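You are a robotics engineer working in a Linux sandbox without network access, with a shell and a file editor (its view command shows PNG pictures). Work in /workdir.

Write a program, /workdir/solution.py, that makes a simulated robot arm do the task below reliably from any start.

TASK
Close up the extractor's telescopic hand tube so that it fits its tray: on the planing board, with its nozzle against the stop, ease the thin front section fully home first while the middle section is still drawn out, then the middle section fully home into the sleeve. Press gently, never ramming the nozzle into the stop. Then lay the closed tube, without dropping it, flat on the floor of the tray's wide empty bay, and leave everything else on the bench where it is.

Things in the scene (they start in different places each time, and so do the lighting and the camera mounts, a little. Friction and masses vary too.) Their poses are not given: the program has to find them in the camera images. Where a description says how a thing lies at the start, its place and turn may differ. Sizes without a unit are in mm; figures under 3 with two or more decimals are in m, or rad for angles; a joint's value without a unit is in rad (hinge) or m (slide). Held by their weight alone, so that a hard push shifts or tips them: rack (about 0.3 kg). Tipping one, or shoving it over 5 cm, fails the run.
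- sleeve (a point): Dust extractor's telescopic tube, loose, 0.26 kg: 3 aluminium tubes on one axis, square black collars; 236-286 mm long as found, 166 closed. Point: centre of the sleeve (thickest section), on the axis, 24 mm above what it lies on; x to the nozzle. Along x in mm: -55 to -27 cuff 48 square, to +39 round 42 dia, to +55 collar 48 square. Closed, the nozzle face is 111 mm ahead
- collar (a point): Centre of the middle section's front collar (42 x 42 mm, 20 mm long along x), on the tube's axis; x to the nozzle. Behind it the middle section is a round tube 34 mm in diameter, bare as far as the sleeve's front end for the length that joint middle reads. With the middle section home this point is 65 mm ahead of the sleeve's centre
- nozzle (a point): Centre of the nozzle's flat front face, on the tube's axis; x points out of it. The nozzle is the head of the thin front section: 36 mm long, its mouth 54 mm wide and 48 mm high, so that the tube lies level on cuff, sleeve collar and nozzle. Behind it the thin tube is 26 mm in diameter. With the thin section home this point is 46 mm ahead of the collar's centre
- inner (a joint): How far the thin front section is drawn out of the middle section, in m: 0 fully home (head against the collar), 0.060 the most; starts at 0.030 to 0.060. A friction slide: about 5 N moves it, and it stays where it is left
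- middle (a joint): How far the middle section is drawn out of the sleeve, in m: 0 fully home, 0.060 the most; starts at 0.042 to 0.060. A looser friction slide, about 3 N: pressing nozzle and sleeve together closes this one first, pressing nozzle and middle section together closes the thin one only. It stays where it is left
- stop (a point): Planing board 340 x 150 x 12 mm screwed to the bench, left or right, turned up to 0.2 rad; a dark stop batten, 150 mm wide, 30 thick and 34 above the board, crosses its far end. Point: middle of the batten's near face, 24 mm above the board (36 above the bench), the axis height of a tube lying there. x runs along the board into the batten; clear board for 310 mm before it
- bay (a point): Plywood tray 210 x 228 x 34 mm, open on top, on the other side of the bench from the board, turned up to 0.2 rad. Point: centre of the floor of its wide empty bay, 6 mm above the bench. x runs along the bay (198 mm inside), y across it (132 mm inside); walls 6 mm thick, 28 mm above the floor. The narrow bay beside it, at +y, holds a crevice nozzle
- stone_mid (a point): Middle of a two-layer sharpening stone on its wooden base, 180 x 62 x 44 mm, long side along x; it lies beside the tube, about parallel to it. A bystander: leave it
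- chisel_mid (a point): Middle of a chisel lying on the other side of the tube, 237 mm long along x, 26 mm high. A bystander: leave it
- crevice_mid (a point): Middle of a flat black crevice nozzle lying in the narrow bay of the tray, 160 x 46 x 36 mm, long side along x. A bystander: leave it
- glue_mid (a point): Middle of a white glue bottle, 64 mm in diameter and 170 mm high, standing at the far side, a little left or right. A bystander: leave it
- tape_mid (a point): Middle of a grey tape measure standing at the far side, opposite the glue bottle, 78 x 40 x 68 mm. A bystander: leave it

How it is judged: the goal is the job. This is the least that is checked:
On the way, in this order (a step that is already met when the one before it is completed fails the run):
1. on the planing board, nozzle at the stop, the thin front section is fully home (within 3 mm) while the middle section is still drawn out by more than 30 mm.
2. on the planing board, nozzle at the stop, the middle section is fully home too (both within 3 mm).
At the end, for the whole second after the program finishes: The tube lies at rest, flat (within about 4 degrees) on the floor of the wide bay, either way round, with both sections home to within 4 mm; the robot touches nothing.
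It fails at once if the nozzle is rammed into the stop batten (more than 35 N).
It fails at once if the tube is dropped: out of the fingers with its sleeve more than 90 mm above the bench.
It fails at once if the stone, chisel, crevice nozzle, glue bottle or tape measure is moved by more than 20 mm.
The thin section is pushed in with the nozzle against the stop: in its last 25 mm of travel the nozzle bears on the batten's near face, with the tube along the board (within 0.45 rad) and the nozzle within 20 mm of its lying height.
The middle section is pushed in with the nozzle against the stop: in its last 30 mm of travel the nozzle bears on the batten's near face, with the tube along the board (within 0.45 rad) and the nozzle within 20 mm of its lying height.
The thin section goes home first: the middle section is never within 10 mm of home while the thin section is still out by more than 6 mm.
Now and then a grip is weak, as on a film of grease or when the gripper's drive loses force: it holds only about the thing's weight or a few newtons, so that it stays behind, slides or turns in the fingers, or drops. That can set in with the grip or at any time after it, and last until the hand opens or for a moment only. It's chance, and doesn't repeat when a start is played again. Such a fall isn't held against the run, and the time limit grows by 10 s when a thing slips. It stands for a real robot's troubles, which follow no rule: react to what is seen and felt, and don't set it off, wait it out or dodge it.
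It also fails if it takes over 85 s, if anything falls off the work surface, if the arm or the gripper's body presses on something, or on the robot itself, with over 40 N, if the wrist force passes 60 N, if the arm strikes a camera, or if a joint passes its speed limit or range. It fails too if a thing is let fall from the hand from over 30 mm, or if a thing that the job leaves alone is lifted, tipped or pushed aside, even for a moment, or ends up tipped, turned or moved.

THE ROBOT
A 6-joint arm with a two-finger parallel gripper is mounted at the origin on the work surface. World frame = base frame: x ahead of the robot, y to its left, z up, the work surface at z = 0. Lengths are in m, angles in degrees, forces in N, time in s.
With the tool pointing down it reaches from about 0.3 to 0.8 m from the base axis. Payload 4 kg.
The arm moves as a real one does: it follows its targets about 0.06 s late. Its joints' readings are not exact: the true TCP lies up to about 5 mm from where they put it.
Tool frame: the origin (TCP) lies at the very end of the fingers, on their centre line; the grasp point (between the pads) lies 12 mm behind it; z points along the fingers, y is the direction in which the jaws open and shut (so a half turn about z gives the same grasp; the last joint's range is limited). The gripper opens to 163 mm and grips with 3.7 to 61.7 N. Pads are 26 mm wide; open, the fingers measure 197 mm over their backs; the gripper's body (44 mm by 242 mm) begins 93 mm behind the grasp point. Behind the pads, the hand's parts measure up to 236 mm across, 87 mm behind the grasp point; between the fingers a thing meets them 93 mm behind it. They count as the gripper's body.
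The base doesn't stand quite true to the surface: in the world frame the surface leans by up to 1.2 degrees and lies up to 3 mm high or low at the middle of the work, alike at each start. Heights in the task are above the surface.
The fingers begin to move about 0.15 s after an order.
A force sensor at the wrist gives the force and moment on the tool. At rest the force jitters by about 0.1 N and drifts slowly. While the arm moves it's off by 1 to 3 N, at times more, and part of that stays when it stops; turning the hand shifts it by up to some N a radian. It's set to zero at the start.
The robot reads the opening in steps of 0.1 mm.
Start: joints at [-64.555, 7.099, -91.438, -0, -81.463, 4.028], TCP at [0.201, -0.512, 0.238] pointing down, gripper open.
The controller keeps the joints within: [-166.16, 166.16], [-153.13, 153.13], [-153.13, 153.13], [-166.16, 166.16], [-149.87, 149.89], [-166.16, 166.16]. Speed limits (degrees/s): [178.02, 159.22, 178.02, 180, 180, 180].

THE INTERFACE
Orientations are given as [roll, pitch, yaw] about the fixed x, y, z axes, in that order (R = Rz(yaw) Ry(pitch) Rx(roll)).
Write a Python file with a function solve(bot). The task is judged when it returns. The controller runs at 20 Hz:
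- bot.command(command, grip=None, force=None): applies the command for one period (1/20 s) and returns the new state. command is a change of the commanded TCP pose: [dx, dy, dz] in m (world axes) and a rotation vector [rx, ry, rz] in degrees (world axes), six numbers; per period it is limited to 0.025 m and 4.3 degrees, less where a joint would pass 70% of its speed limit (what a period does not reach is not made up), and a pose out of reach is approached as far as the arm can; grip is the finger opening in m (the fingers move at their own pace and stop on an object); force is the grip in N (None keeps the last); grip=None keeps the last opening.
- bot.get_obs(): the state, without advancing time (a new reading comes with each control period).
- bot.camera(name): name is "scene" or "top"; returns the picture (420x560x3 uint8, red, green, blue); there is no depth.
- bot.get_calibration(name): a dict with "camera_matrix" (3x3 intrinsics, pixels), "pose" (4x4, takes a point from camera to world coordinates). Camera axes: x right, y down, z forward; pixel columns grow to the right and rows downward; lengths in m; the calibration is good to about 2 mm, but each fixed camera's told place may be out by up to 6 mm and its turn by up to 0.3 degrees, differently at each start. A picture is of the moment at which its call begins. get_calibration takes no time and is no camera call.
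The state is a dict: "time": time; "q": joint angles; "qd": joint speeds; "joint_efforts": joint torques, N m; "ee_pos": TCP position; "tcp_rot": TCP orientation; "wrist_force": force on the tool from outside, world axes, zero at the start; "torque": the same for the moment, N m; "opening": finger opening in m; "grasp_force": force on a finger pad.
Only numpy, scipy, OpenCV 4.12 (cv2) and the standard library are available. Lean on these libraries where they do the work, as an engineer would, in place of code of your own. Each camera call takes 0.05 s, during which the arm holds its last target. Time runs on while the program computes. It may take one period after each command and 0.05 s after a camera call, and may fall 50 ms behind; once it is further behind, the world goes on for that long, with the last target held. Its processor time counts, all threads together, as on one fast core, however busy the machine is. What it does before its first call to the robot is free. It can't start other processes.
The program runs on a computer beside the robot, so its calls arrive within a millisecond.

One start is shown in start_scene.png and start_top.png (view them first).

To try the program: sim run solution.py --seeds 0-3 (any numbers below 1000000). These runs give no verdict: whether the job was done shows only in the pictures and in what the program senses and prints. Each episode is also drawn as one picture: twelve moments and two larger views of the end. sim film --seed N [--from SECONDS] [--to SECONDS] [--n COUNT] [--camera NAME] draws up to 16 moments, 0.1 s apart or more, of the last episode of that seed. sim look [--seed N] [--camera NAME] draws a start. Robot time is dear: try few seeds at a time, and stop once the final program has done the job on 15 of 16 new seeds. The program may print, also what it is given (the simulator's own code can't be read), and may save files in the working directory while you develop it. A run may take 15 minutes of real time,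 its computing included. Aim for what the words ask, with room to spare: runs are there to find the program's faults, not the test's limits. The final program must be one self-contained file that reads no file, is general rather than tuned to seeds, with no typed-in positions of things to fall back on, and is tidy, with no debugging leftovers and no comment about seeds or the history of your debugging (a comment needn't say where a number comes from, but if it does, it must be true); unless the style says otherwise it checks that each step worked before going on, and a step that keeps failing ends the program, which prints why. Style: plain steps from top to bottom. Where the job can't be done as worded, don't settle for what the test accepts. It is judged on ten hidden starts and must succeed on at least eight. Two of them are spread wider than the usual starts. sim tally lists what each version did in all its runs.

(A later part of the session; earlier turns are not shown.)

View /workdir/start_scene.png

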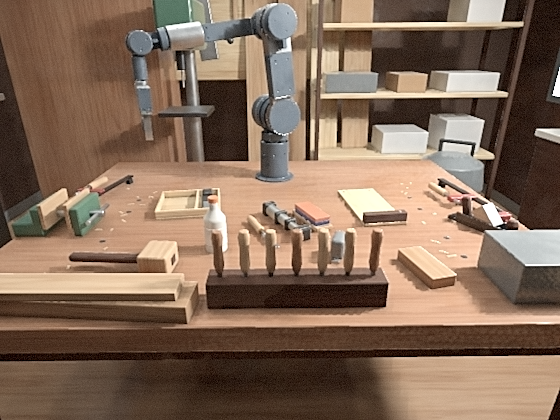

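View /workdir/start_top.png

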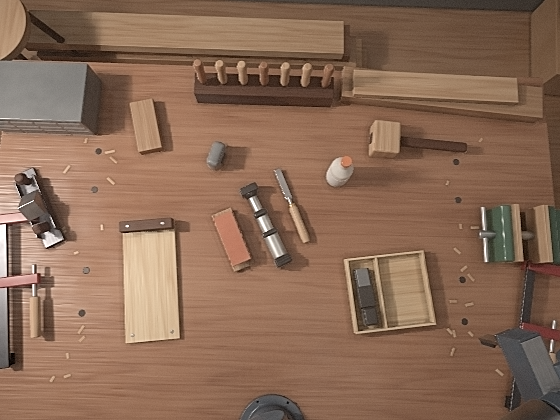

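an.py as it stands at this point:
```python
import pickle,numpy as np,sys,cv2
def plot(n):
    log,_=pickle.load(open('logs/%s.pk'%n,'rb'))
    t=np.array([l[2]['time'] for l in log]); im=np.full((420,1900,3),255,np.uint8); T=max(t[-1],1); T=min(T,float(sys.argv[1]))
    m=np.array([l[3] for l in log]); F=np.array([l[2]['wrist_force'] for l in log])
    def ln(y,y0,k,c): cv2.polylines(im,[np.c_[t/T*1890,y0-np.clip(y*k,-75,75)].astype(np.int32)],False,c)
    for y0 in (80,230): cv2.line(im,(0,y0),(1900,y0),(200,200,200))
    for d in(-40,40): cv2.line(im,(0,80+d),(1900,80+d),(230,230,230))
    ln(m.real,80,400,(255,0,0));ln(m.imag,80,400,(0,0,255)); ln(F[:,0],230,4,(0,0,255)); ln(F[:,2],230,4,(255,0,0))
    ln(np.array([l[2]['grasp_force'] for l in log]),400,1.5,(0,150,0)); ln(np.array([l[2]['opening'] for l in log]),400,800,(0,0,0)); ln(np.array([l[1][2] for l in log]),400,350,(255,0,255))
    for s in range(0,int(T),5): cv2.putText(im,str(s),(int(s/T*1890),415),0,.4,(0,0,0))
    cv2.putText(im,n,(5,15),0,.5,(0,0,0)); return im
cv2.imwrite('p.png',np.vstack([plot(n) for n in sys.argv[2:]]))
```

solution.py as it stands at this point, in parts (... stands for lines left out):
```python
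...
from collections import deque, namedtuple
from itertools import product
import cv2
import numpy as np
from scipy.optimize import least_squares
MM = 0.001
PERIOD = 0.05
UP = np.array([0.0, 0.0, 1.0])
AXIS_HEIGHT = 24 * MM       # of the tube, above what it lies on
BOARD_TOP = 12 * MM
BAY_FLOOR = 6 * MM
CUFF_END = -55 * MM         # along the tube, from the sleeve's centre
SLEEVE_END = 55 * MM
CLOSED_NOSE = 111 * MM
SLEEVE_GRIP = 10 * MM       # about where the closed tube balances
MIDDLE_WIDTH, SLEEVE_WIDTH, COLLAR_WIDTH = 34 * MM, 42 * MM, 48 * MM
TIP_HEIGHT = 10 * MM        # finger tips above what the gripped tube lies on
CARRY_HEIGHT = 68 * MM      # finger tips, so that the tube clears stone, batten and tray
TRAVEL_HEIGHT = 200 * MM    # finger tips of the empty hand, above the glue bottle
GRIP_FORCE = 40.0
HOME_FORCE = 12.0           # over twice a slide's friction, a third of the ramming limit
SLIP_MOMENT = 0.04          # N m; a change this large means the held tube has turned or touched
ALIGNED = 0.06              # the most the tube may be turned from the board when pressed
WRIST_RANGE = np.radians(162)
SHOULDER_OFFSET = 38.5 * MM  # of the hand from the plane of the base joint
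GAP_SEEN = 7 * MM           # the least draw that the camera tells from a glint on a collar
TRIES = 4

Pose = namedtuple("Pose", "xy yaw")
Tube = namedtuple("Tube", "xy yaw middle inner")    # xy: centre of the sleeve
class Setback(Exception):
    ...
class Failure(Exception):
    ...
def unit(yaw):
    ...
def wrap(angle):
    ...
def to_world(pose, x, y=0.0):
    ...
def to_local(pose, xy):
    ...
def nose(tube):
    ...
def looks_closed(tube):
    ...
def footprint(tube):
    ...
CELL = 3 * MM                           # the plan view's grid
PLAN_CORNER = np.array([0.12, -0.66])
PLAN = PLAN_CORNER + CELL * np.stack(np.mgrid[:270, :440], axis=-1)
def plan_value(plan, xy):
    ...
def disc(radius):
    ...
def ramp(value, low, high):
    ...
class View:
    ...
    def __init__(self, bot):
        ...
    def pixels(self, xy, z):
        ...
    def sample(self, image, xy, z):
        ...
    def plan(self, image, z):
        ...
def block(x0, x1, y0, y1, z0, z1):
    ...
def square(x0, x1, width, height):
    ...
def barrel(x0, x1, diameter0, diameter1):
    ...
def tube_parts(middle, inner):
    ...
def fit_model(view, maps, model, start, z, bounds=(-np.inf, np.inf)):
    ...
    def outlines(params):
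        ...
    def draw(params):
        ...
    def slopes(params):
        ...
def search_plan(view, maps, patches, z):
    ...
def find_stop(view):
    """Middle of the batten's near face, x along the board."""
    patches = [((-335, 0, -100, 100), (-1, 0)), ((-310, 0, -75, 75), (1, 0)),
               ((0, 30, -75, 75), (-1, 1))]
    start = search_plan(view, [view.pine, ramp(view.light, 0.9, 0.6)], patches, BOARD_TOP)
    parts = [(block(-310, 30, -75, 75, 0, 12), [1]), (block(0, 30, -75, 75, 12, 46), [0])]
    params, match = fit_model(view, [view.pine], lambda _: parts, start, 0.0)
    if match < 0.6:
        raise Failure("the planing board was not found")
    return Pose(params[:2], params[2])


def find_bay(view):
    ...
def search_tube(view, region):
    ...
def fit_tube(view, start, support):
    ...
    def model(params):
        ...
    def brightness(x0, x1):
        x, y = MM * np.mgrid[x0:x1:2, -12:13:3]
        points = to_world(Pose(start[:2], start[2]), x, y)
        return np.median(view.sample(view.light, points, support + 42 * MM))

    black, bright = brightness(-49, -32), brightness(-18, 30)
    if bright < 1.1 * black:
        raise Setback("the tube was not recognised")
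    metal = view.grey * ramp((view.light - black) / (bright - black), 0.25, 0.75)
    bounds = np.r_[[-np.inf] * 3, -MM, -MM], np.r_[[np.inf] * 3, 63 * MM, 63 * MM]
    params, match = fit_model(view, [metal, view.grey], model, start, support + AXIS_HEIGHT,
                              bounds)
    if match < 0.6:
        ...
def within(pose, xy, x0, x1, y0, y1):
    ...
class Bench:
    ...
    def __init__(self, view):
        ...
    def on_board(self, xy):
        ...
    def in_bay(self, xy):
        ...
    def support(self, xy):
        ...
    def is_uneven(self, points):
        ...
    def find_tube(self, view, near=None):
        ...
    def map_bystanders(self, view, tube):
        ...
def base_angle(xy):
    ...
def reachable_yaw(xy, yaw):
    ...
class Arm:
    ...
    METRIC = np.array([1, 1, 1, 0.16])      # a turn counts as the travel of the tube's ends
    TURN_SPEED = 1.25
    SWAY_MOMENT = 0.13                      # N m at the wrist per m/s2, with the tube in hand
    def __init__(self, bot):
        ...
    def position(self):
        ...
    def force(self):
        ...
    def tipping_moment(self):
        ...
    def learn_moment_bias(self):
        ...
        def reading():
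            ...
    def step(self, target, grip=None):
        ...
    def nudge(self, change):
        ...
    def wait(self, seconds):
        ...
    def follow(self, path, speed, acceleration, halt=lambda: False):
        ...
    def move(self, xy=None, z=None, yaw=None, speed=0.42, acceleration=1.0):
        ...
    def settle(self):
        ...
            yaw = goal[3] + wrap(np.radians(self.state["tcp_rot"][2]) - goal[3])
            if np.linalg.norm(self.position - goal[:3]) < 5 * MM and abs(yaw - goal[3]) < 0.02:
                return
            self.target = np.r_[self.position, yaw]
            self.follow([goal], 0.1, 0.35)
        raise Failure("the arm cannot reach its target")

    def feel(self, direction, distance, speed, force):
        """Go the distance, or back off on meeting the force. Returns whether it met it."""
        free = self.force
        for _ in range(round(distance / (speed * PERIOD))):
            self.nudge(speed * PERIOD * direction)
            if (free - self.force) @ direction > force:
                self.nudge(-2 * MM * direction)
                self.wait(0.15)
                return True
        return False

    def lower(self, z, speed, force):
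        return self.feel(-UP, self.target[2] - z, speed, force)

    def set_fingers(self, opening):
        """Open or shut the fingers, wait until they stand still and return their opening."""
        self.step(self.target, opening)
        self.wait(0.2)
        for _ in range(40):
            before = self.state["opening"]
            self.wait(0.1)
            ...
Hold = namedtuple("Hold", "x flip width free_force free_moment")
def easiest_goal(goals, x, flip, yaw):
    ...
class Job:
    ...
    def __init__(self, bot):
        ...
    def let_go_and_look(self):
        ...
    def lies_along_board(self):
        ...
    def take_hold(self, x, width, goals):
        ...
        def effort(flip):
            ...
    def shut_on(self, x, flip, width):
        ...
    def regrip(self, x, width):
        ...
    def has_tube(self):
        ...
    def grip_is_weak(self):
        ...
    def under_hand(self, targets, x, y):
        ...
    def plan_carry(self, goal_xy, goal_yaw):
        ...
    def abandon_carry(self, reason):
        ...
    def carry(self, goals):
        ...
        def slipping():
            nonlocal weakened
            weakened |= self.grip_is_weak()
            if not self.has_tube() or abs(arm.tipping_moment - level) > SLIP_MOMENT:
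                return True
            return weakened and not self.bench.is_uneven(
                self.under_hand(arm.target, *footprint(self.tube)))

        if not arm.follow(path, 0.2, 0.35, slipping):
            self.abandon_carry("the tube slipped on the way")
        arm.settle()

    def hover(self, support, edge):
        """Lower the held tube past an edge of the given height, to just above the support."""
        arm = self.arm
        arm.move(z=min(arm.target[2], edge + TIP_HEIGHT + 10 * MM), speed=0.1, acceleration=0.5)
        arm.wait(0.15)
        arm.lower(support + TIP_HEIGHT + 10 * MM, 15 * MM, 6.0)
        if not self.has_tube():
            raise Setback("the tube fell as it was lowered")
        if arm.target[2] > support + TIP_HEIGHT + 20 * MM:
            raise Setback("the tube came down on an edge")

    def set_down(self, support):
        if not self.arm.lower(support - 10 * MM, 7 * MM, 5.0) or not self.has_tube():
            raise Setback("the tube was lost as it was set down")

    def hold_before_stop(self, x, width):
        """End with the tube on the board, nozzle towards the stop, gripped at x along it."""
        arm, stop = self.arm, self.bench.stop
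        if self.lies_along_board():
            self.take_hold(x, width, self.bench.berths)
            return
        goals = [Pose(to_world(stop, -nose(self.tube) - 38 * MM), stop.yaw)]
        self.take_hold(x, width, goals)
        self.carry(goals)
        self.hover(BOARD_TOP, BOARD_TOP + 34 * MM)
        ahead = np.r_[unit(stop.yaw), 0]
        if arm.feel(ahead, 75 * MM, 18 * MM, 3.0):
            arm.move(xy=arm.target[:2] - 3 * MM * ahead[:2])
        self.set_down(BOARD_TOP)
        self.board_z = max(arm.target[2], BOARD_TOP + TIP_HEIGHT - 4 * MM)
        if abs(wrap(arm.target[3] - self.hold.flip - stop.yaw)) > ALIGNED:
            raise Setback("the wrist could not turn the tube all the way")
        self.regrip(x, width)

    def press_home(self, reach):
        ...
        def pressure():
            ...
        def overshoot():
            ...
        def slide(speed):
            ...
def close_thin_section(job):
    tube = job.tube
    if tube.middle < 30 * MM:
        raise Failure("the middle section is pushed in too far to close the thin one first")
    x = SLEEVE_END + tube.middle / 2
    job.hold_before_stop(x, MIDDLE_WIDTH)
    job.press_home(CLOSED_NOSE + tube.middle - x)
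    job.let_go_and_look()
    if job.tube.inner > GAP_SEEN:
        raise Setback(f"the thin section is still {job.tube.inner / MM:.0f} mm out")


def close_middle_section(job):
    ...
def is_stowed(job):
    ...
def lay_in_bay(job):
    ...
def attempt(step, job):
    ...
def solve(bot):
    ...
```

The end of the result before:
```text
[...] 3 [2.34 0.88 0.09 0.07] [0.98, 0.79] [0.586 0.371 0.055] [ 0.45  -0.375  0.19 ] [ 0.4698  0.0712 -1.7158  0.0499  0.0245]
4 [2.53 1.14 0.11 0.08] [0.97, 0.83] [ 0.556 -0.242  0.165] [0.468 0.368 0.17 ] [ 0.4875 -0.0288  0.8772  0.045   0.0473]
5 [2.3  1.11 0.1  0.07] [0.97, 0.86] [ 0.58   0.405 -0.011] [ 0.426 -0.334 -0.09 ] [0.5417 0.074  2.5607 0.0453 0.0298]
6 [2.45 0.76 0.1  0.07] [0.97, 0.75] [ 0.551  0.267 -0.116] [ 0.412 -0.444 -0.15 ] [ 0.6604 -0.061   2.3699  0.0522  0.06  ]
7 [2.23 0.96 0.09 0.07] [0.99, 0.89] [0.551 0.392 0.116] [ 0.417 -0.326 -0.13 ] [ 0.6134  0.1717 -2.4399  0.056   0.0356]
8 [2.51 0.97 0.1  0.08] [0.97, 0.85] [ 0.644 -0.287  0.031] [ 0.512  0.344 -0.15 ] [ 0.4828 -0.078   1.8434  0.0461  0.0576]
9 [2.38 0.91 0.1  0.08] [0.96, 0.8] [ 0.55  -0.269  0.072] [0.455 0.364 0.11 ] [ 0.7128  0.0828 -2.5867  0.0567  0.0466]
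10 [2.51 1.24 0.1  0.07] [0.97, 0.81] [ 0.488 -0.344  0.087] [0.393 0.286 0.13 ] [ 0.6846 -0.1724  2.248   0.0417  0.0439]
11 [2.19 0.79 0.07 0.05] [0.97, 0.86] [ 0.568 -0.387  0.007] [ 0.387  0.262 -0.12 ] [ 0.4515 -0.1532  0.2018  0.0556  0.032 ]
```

```bash
cd /workdir; python3 - <<'E'
s=open('solution.py').read()
s=s.replace('''    if match < 0.6:
        raise Setback''','''    if match < 0.5:
        raise Setback''')
open('solution.py','w').write(s)
E
cat solution.py wrap.txt > dev.py; sim run dev.py --seeds 1,2,6,10 || sim run dev.py --seeds 1-2
```

```text
seed 1: ran (52.32 s, 1.32 s of it while the program computed)
  peaks (forces smoothed over 0.04 s; joint_speed as a share of its limit): {'wrist_N': 16.66, 'joint_speed': 0.57}
  printed:
    0.9 find_tube ([605.3, 16.0, -1690.1, 46.0, 36.8], 'nose@stop', [41.0, 266.9], 'mid@bay', [226.6, -197.3], [-36.0, -90.0])
    9.6 shut_on [33.4, 595.9, -61.6, 9.9]
    21.1 set_down [407.9, -437.5, 21.3]
    22.3 shut_on [33.4, 407.8, -437.1, 22.4]
    26.8 press_home [-1.9]
    30.4 find_tube ([372.2, -431.5, -18.1, 50.0, 3.2], 'nose@stop', [4.5, 7.5], 'mid@bay', [63.4, -633.8], [-36.0, -90.0])
    34.4 shut_on [41.7, 382.4, -431.8, 22.7]
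    39.4 press_home [1.3]
    48.0 set_down [377.5, 206.4, 21.2]
    51.0 find_tube ([373.0, 214.0, -91.6, 0.0, 0.0], 'nose@stop', [-71.3, 643.5], 'mid@bay', [6.3, 7.1], [-36.0, -90.0])
    done: the closed tube lies in the wide bay
    /workdir/logs/547952149.pk
seed 2: ran (55.51 s, 1.26 s of it while the program computed)
  peaks (forces smoothed over 0.04 s; joint_speed as a share of its limit): {'wrist_N': 19.24, 'joint_speed': 0.59}
  printed:
    1.0 find_tube ([692.6, 72.6, 3136.6, 53.4, 43.7], 'nose@stop', [-84.6, -298.3], 'mid@bay', [254.6, 436.7], [57.7, 0.0])
    9.8 shut_on [33.4, 610.6, 72.8, 9.9]
    20.6 set_down [398.2, 367.5, 25.5]
    21.8 shut_on [33.4, 397.8, 367.2, 26.7]
    27.1 press_home [-19.8]
    30.6 find_tube ([385.4, 370.9, 51.9, 54.8, 2.9], 'nose@stop', [2.3, 3.3], 'mid@bay', [3.3, 736.4], [57.7, 0.0])
    35.2 shut_on [41.4, 395.2, 371.2, 26.7]
    40.8 press_home [-0.1]
    51.0 set_down [391.9, -364.1, 16.0]
    54.2 find_tube ([377.5, -365.3, -7.5, 0.0, 0.0], 'nose@stop', [-105.9, -737.4], 'mid@bay', [-4.5, -1.5], [57.7, 0.0])
    done: the closed tube lies in the wide bay
    /workdir/logs/557125075.pk
seed 6: ran (55.74 s, 1.39 s of it while the program computed)
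  peaks (forces smoothed over 0.04 s; joint_speed as a share of its limit): {'wrist_N': 19.64, 'joint_speed': 0.41}
  printed:
    1.0 find_tube ([660.4, -61.0, 2369.9, 52.2, 60.0], 'nose@stop', [-30.6, -177.0], 'mid@bay', [165.6, 432.1], [-116.0, -150.0])
    10.1 shut_on [33.5, 602.1, -4.5, 9.9]
    21.0 set_down [403.4, 284.2, 25.3]
    22.2 shut_on [33.4, 403.0, 284.0, 26.3]
    28.4 press_home [-3.5]
    31.7 find_tube ([391.5, 283.8, -115.0, 49.8, 1.3], 'nose@stop', [1.4, -1.6], 'mid@bay', [-101.0, 717.5], [-116.0, -150.0])
    35.5 shut_on [41.4, 401.6, 282.6, 26.5]
    40.9 press_home [4.0]
    51.0 set_down [398.3, -442.0, 15.7]
    54.4 find_tube ([384.3, -447.4, -162.8, 0.0, 0.0], 'nose@stop', [27.7, -734.0], 'mid@bay', [1.1, -7.9], [-116.0, -150.0])
    done: the closed tube lies in the wide bay
    /workdir/logs/558172139.pk
seed 10: ran (53.33 s, 1.23 s of it while the program computed)
  peaks (forces smoothed over 0.04 s; joint_speed as a share of its limit): {'wrist_N': 17.04, 'joint_speed': 0.59}
  printed:
    1.0 find_tube ([684.6, -172.4, 2248.0, 41.7, 43.9], 'nose@stop', [101.0, 317.6], 'mid@bay', [215.1, -468.5], [86.7, 130.0])
    9.6 shut_on [33.5, 636.9, -113.4, 9.9]
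    21.6 set_down [363.8, -355.4, 22.6]
    22.8 shut_on [33.5, 363.5, -355.1, 23.9]
    27.9 press_home [1.4]
    31.2 find_tube ([338.1, -358.6, 84.4, 41.3, 0.6], 'nose@stop', [2.1, -1.5], 'mid@bay', [-110.1, -633.3], [86.7, 130.0])
    35.9 shut_on [41.5, 348.0, -357.7, 23.9]
    40.5 press_home [4.7]
    48.9 set_down [379.8, 284.3, 21.9]
    52.0 find_tube ([373.9, 287.2, 127.9, 0.0, 0.0], 'nose@stop', [51.7, 643.7], 'mid@bay', [9.3, 3.6], [86.7, 130.0])
    done: the closed tube lies in the wide bay
    /workdir/logs/551225684.pk
seed 1 drawn, picture: /workdir/pics/film_20_1.png
seed 2 drawn, picture: /workdir/pics/film_20_2.png
seed 6 drawn, picture: /workdir/pics/film_20_6.png
seed 10 drawn, picture: /workdir/pics/film_20_10.png
4 run
```

```bash
cd /workdir; python3 an.py 56 547952149 557125075 558172139 551225684; sim film --seed 10 --from 9 --to 22 --n 12 --camera top
```

View /workdir/p.png

View /workdir/pics/film_20_10.png

```text
picture: /workdir/pics/part_0_10.png
```

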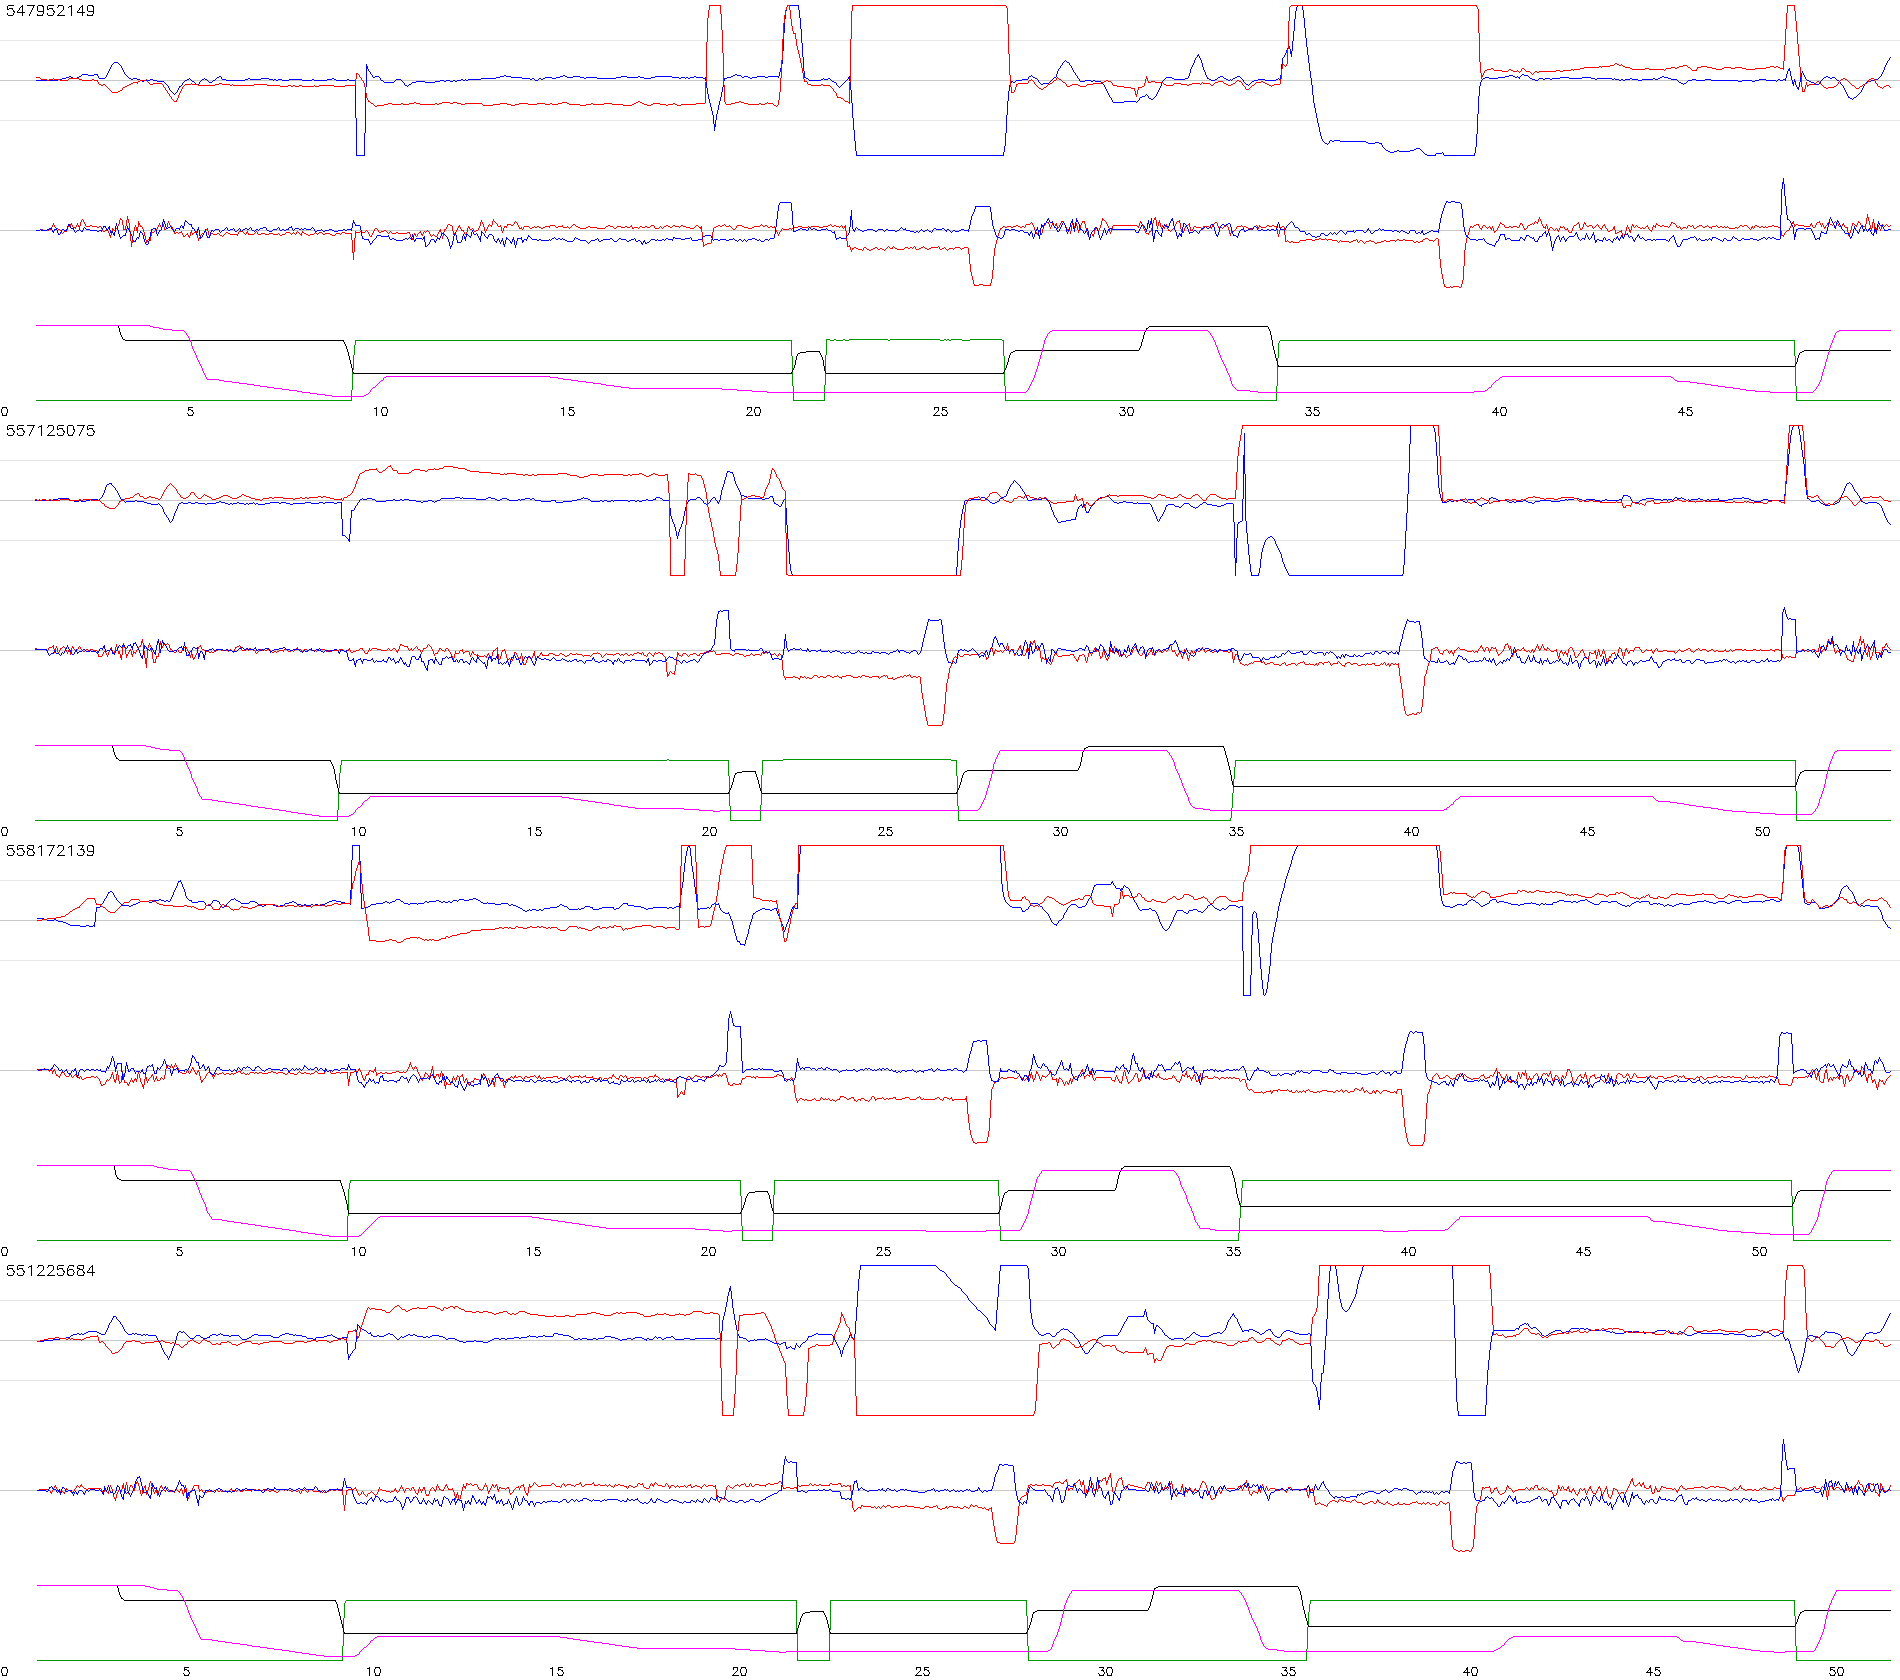

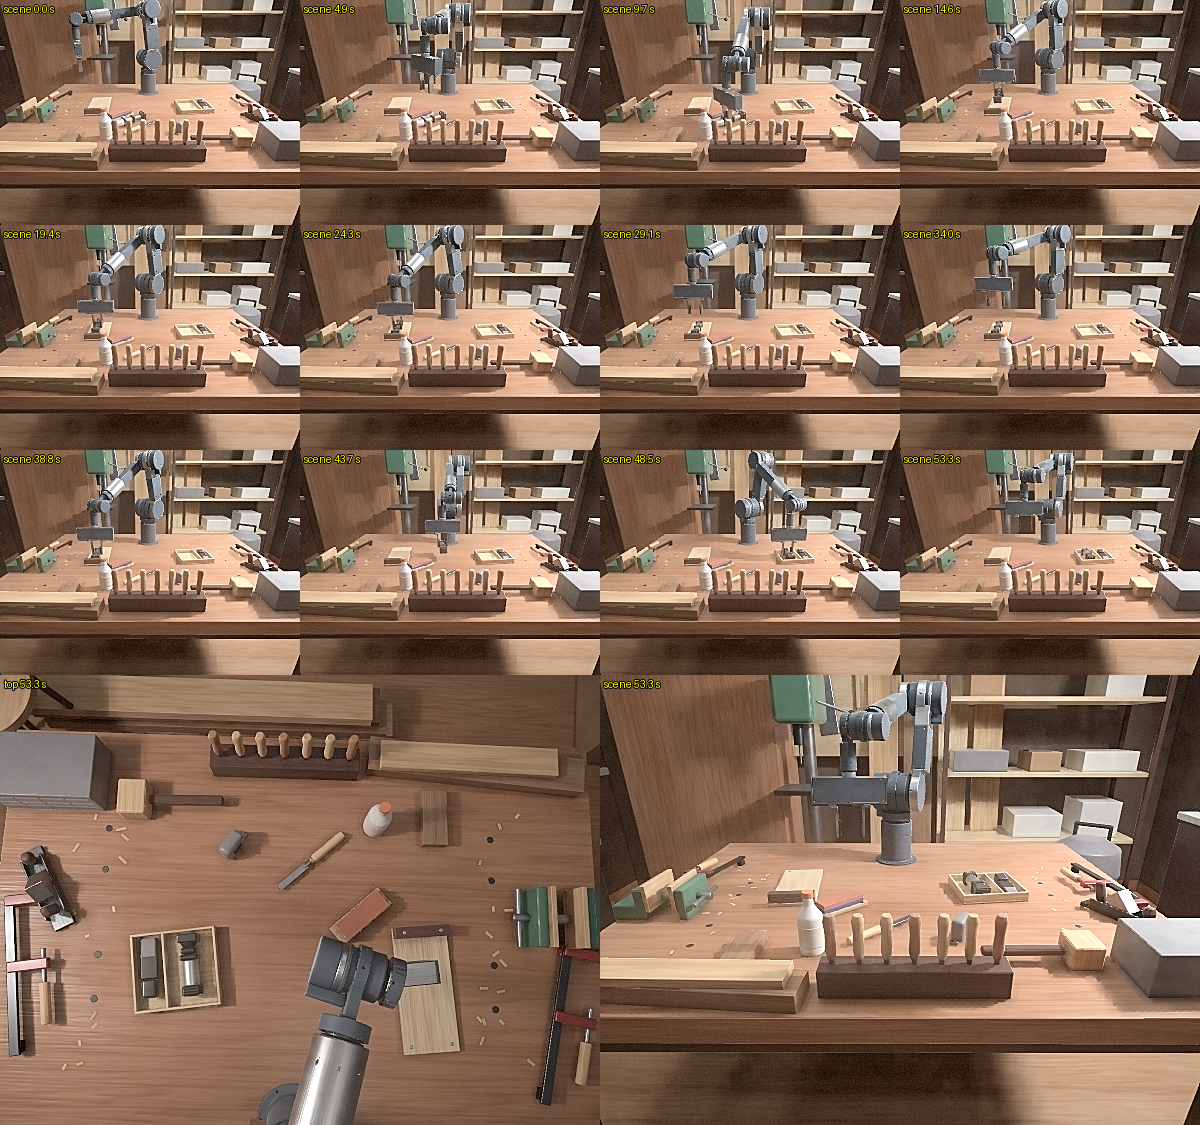

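```bash
cd /workdir; cat > ed.py <<'E'
s=open('solution.py').read()
def rep(a,b,n=1):
    global s
    assert s.count(a)==n,(a,s.count(a)); s=s.replace(a,b)
def span(a,b,new):
    global s
    i=s.index(a); j=s.index(b,i) if b else len(s); s=s[:i]+new+s[j:]
def save(): open('solution.py','w').write(s)
E
python3 - <<'E'
from ed import *
rep('''            nonlocal weakened
            weakened |= self.grip_is_weak()
''','''            nonlocal weakened, level
            weakened |= self.grip_is_weak()
            level += (arm.tipping_moment - level) * PERIOD / 1.5    # follows the sensor's drift
''')
span("    def feel(","    def lower(",'''    def feel(self, direction, distance, speed, force):
        """Go the distance, or back off on meeting the force.

        Returns the change in the wrist's (force, moment) at the touch, or None.
        """
        free = self.state
        for _ in range(round(distance / (speed * PERIOD))):
            self.nudge(speed * PERIOD * direction)
            touch = [np.subtract(self.state[k], free[k]) for k in ("wrist_force", "torque")]
            if -touch[0] @ direction > force:
                self.nudge(-2 * MM * direction)
                self.wait(0.15)
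                return touch
        return None

''')
span("    def hover(","    def set_down(",'''    def hover(self, support, edge):
        """Lower the held tube to just above the support; if it meets an edge, move off that."""
        arm = self.arm
        arm.move(z=min(arm.target[2], edge + TIP_HEIGHT + 10 * MM), speed=0.1, acceleration=0.5)
        for _ in range(3):
            arm.wait(0.2)
            touch = arm.lower(support + TIP_HEIGHT + 10 * MM, 15 * MM, 3.0)
            if not self.has_tube():
                raise Setback("the tube fell as it was lowered")
            if arm.target[2] < support + TIP_HEIGHT + 21 * MM:
                return
            force, moment = touch
            towards_edge = np.cross(UP, moment + np.cross(WRIST_TO_TUBE * UP, force))[:2]
            arm.move(z=arm.target[2] + 4 * MM)
            arm.move(xy=arm.target[:2] - 10 * MM * towards_edge / np.linalg.norm(towards_edge),
                     acceleration=0.2)
        self.abandon_carry("the tube keeps coming down on an edge")

''')
rep("WRIST_RANGE =","WRIST_TO_TUBE = 0.2         # from the force sensor down to the held tube's axis\nWRIST_RANGE =")
save()
E
cat > inj.txt <<'E'

_cmd=_W.command
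import json
_F=json.load(open('/workdir/fault.json'))
def _command(s,c,g=None,f=None):
    o=s.b.get_obs(); fr=_s._getframe(1); names=[]
    while fr: names.append(fr.f_code.co_name); fr=fr.f_back
    if not hasattr(s,'n'): s.n=[0]*len(_F); s.on=False; s.drop=0
    for k,(where,count,kind) in enumerate(_F):
        if all(w in names for w in where) and not ('move' in names):
            s.n[k]+=1
            if s.n[k]==count:
                print('%.1f INJECT'%o['time'],kind)
                if kind=='weak': s.on=True
                else: s.drop=5
    if g is not None and g>.05: s.on=False
    if s.on: f=3.7
    if s.drop:
        s.drop-=1; g=0.052 if s.drop else 0.0
    o=s.b.command(c,g,f); arm=_s._getframe(1).f_locals['self']
    s.log.append(('/'.join(n for n in names[::-1] if n not in('step','attempt','nudge','hold_before_stop'))[-50:],arm.target.copy(),o,arm.tipping_moment)); return o
_W.command=_command
E
cat solution.py wrap.txt inj.txt > devf.py
echo '[[["close_thin_section","carry","follow"],25,"weak"],[["close_middle_section","press_home"],20,"weak"]]' > fault.json; sim run devf.py --seeds 4
echo '[[["lay_in_bay","carry","follow"],35,"drop"]]' > fault.json; sim run devf.py --seeds 8
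echo '[[["close_thin_section","carry","follow"],30,"drop"]]' > fault.json; sim run devf.py --seeds 7
```

```text
seed 4: ran (74.48 s, 1.38 s of it while the program computed)
  peaks (forces smoothed over 0.04 s; joint_speed as a share of its limit): {'wrist_N': 16.23, 'joint_speed': 0.4}
  printed:
    0.9 find_tube ([487.5, -28.8, 877.2, 45.0, 47.3], 'nose@stop', [121.7, 354.2], 'mid@bay', [-26.6, -376.2], [165.1, 170.0])
    9.6 shut_on [33.4, 536.9, 30.6, 9.9]
    12.0 INJECT weak
    close_thin_section: the tube slipped on the way
    19.2 find_tube ([348.3, -189.9, 561.8, 46.9, 45.3], 'nose@stop', [-8.7, 163.8], 'mid@bay', [-186.5, -518.9], [165.1, 170.0])
    28.2 shut_on [33.4, 414.4, -148.1, 9.9]
    38.7 set_down [428.5, -263.0, 14.2]
    39.9 shut_on [33.4, 427.9, -262.8, 18.3]
    45.1 press_home [1.3]
    48.4 find_tube ([400.5, -266.9, 147.3, 45.6, 2.2], 'nose@stop', [1.5, -2.1], 'mid@bay', [-146.0, -615.0], [165.1, 170.0])
    52.2 shut_on [41.4, 410.3, -265.6, 18.2]
    53.2 INJECT weak
    58.8 press_home [22.0]
    60.1 shut_on [41.4, 453.4, -258.5, 17.8]
    70.0 set_down [450.3, 364.9, 15.8]
    73.2 find_tube ([448.8, 368.1, 181.8, 0.0, 0.0], 'nose@stop', [105.8, 621.0], 'mid@bay', [9.1, 3.7], [165.1, 170.0])
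    done: the closed tube lies in the wide bay
    /workdir/logs/858159313.pk
seed 4 drawn, picture: /workdir/pics/film_21_4.png
1 run
seed 8: ran (67.66 s, 1.16 s of it while the program computed)
  peaks (forces smoothed over 0.04 s; joint_speed as a share of its limit): {'wrist_N': 16.97, 'joint_speed': 0.62}
  printed:
    0.8 find_tube ([482.8, -78.0, 1843.4, 46.1, 57.6], 'nose@stop', [-206.3, 422.5], 'mid@bay', [22.7, -396.1], [30.9, -150.0])
    9.4 shut_on [33.4, 461.5, -3.0, 9.9]
    20.5 set_down [500.8, -291.8, 19.3]
    21.7 shut_on [33.4, 500.4, -291.6, 20.4]
    27.6 press_home [-5.4]
    31.1 find_tube ([486.7, -298.2, 27.8, 47.6, 0.0], 'nose@stop', [0.8, -6.7], 'mid@bay', [98.5, -633.8], [30.9, -150.0])
    35.5 shut_on [41.7, 496.6, -297.8, 20.5]
    40.6 press_home [2.4]
    43.6 INJECT drop
    lay_in_bay: the tube slipped on the way
    46.6 find_tube ([434.8, 82.9, -177.6, 0.0, 0.0], 'nose@stop', [-89.3, 353.4], 'mid@bay', [-9.3, -270.5], [30.9, -150.0])
    55.8 shut_on [41.4, 444.4, 80.8, 9.9]
    63.1 set_down [494.2, 346.7, 16.9]
    66.4 find_tube ([484.6, 350.5, -152.8, 0.0, 0.0], 'nose@stop', [-30.7, 622.0], 'mid@bay', [-0.1, 2.3], [30.9, -150.0])
    done: the closed tube lies in the wide bay
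    /workdir/logs/38224068.pk
seed 8 drawn, picture: /workdir/pics/film_22_8.png
1 run
seed 7: ran (70.03 s, 1.13 s of it while the program computed)
  peaks (forces smoothed over 0.04 s; joint_speed as a share of its limit): {'wrist_N': 18.23, 'joint_speed': 0.6}
  printed:
    0.7 find_tube ([613.4, 171.7, -2439.9, 56.0, 35.6], 'nose@stop', [-132.4, -337.8], 'mid@bay', [111.3, 498.3], [115.8, -130.0])
    9.6 shut_on [33.5, 549.8, 118.0, 9.9]
    12.2 INJECT drop
    close_thin_section: the tube slipped on the way
    16.3 find_tube ([521.6, 336.3, -871.7, 55.7, 35.5], 'nose@stop', [75.7, -220.5], 'mid@bay', [38.5, 651.4], [115.8, -130.0])
    24.9 shut_on [33.5, 574.5, 272.3, 24.6]
    35.4 set_down [429.1, 377.4, 19.0]
    36.6 shut_on [33.4, 428.9, 377.2, 20.3]
    41.1 press_home [4.3]
    44.5 find_tube ([388.4, 372.7, 128.0, 55.7, 3.2], 'nose@stop', [6.0, 2.0], 'mid@bay', [-91.9, 696.3], [115.8, -130.0])
    49.1 shut_on [41.4, 398.3, 373.6, 20.4]
    54.7 press_home [4.8]
    65.5 set_down [403.9, -324.5, 9.9]
    68.7 find_tube ([391.6, -326.2, -155.8, 0.0, 0.0], 'nose@stop', [-134.5, -724.5], 'mid@bay', [2.8, -4.2], [115.8, -130.0])
    done: the closed tube lies in the wide bay
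    /workdir/logs/209998301.pk
seed 7 drawn, picture: /workdir/pics/film_23_7.png
1 run
```

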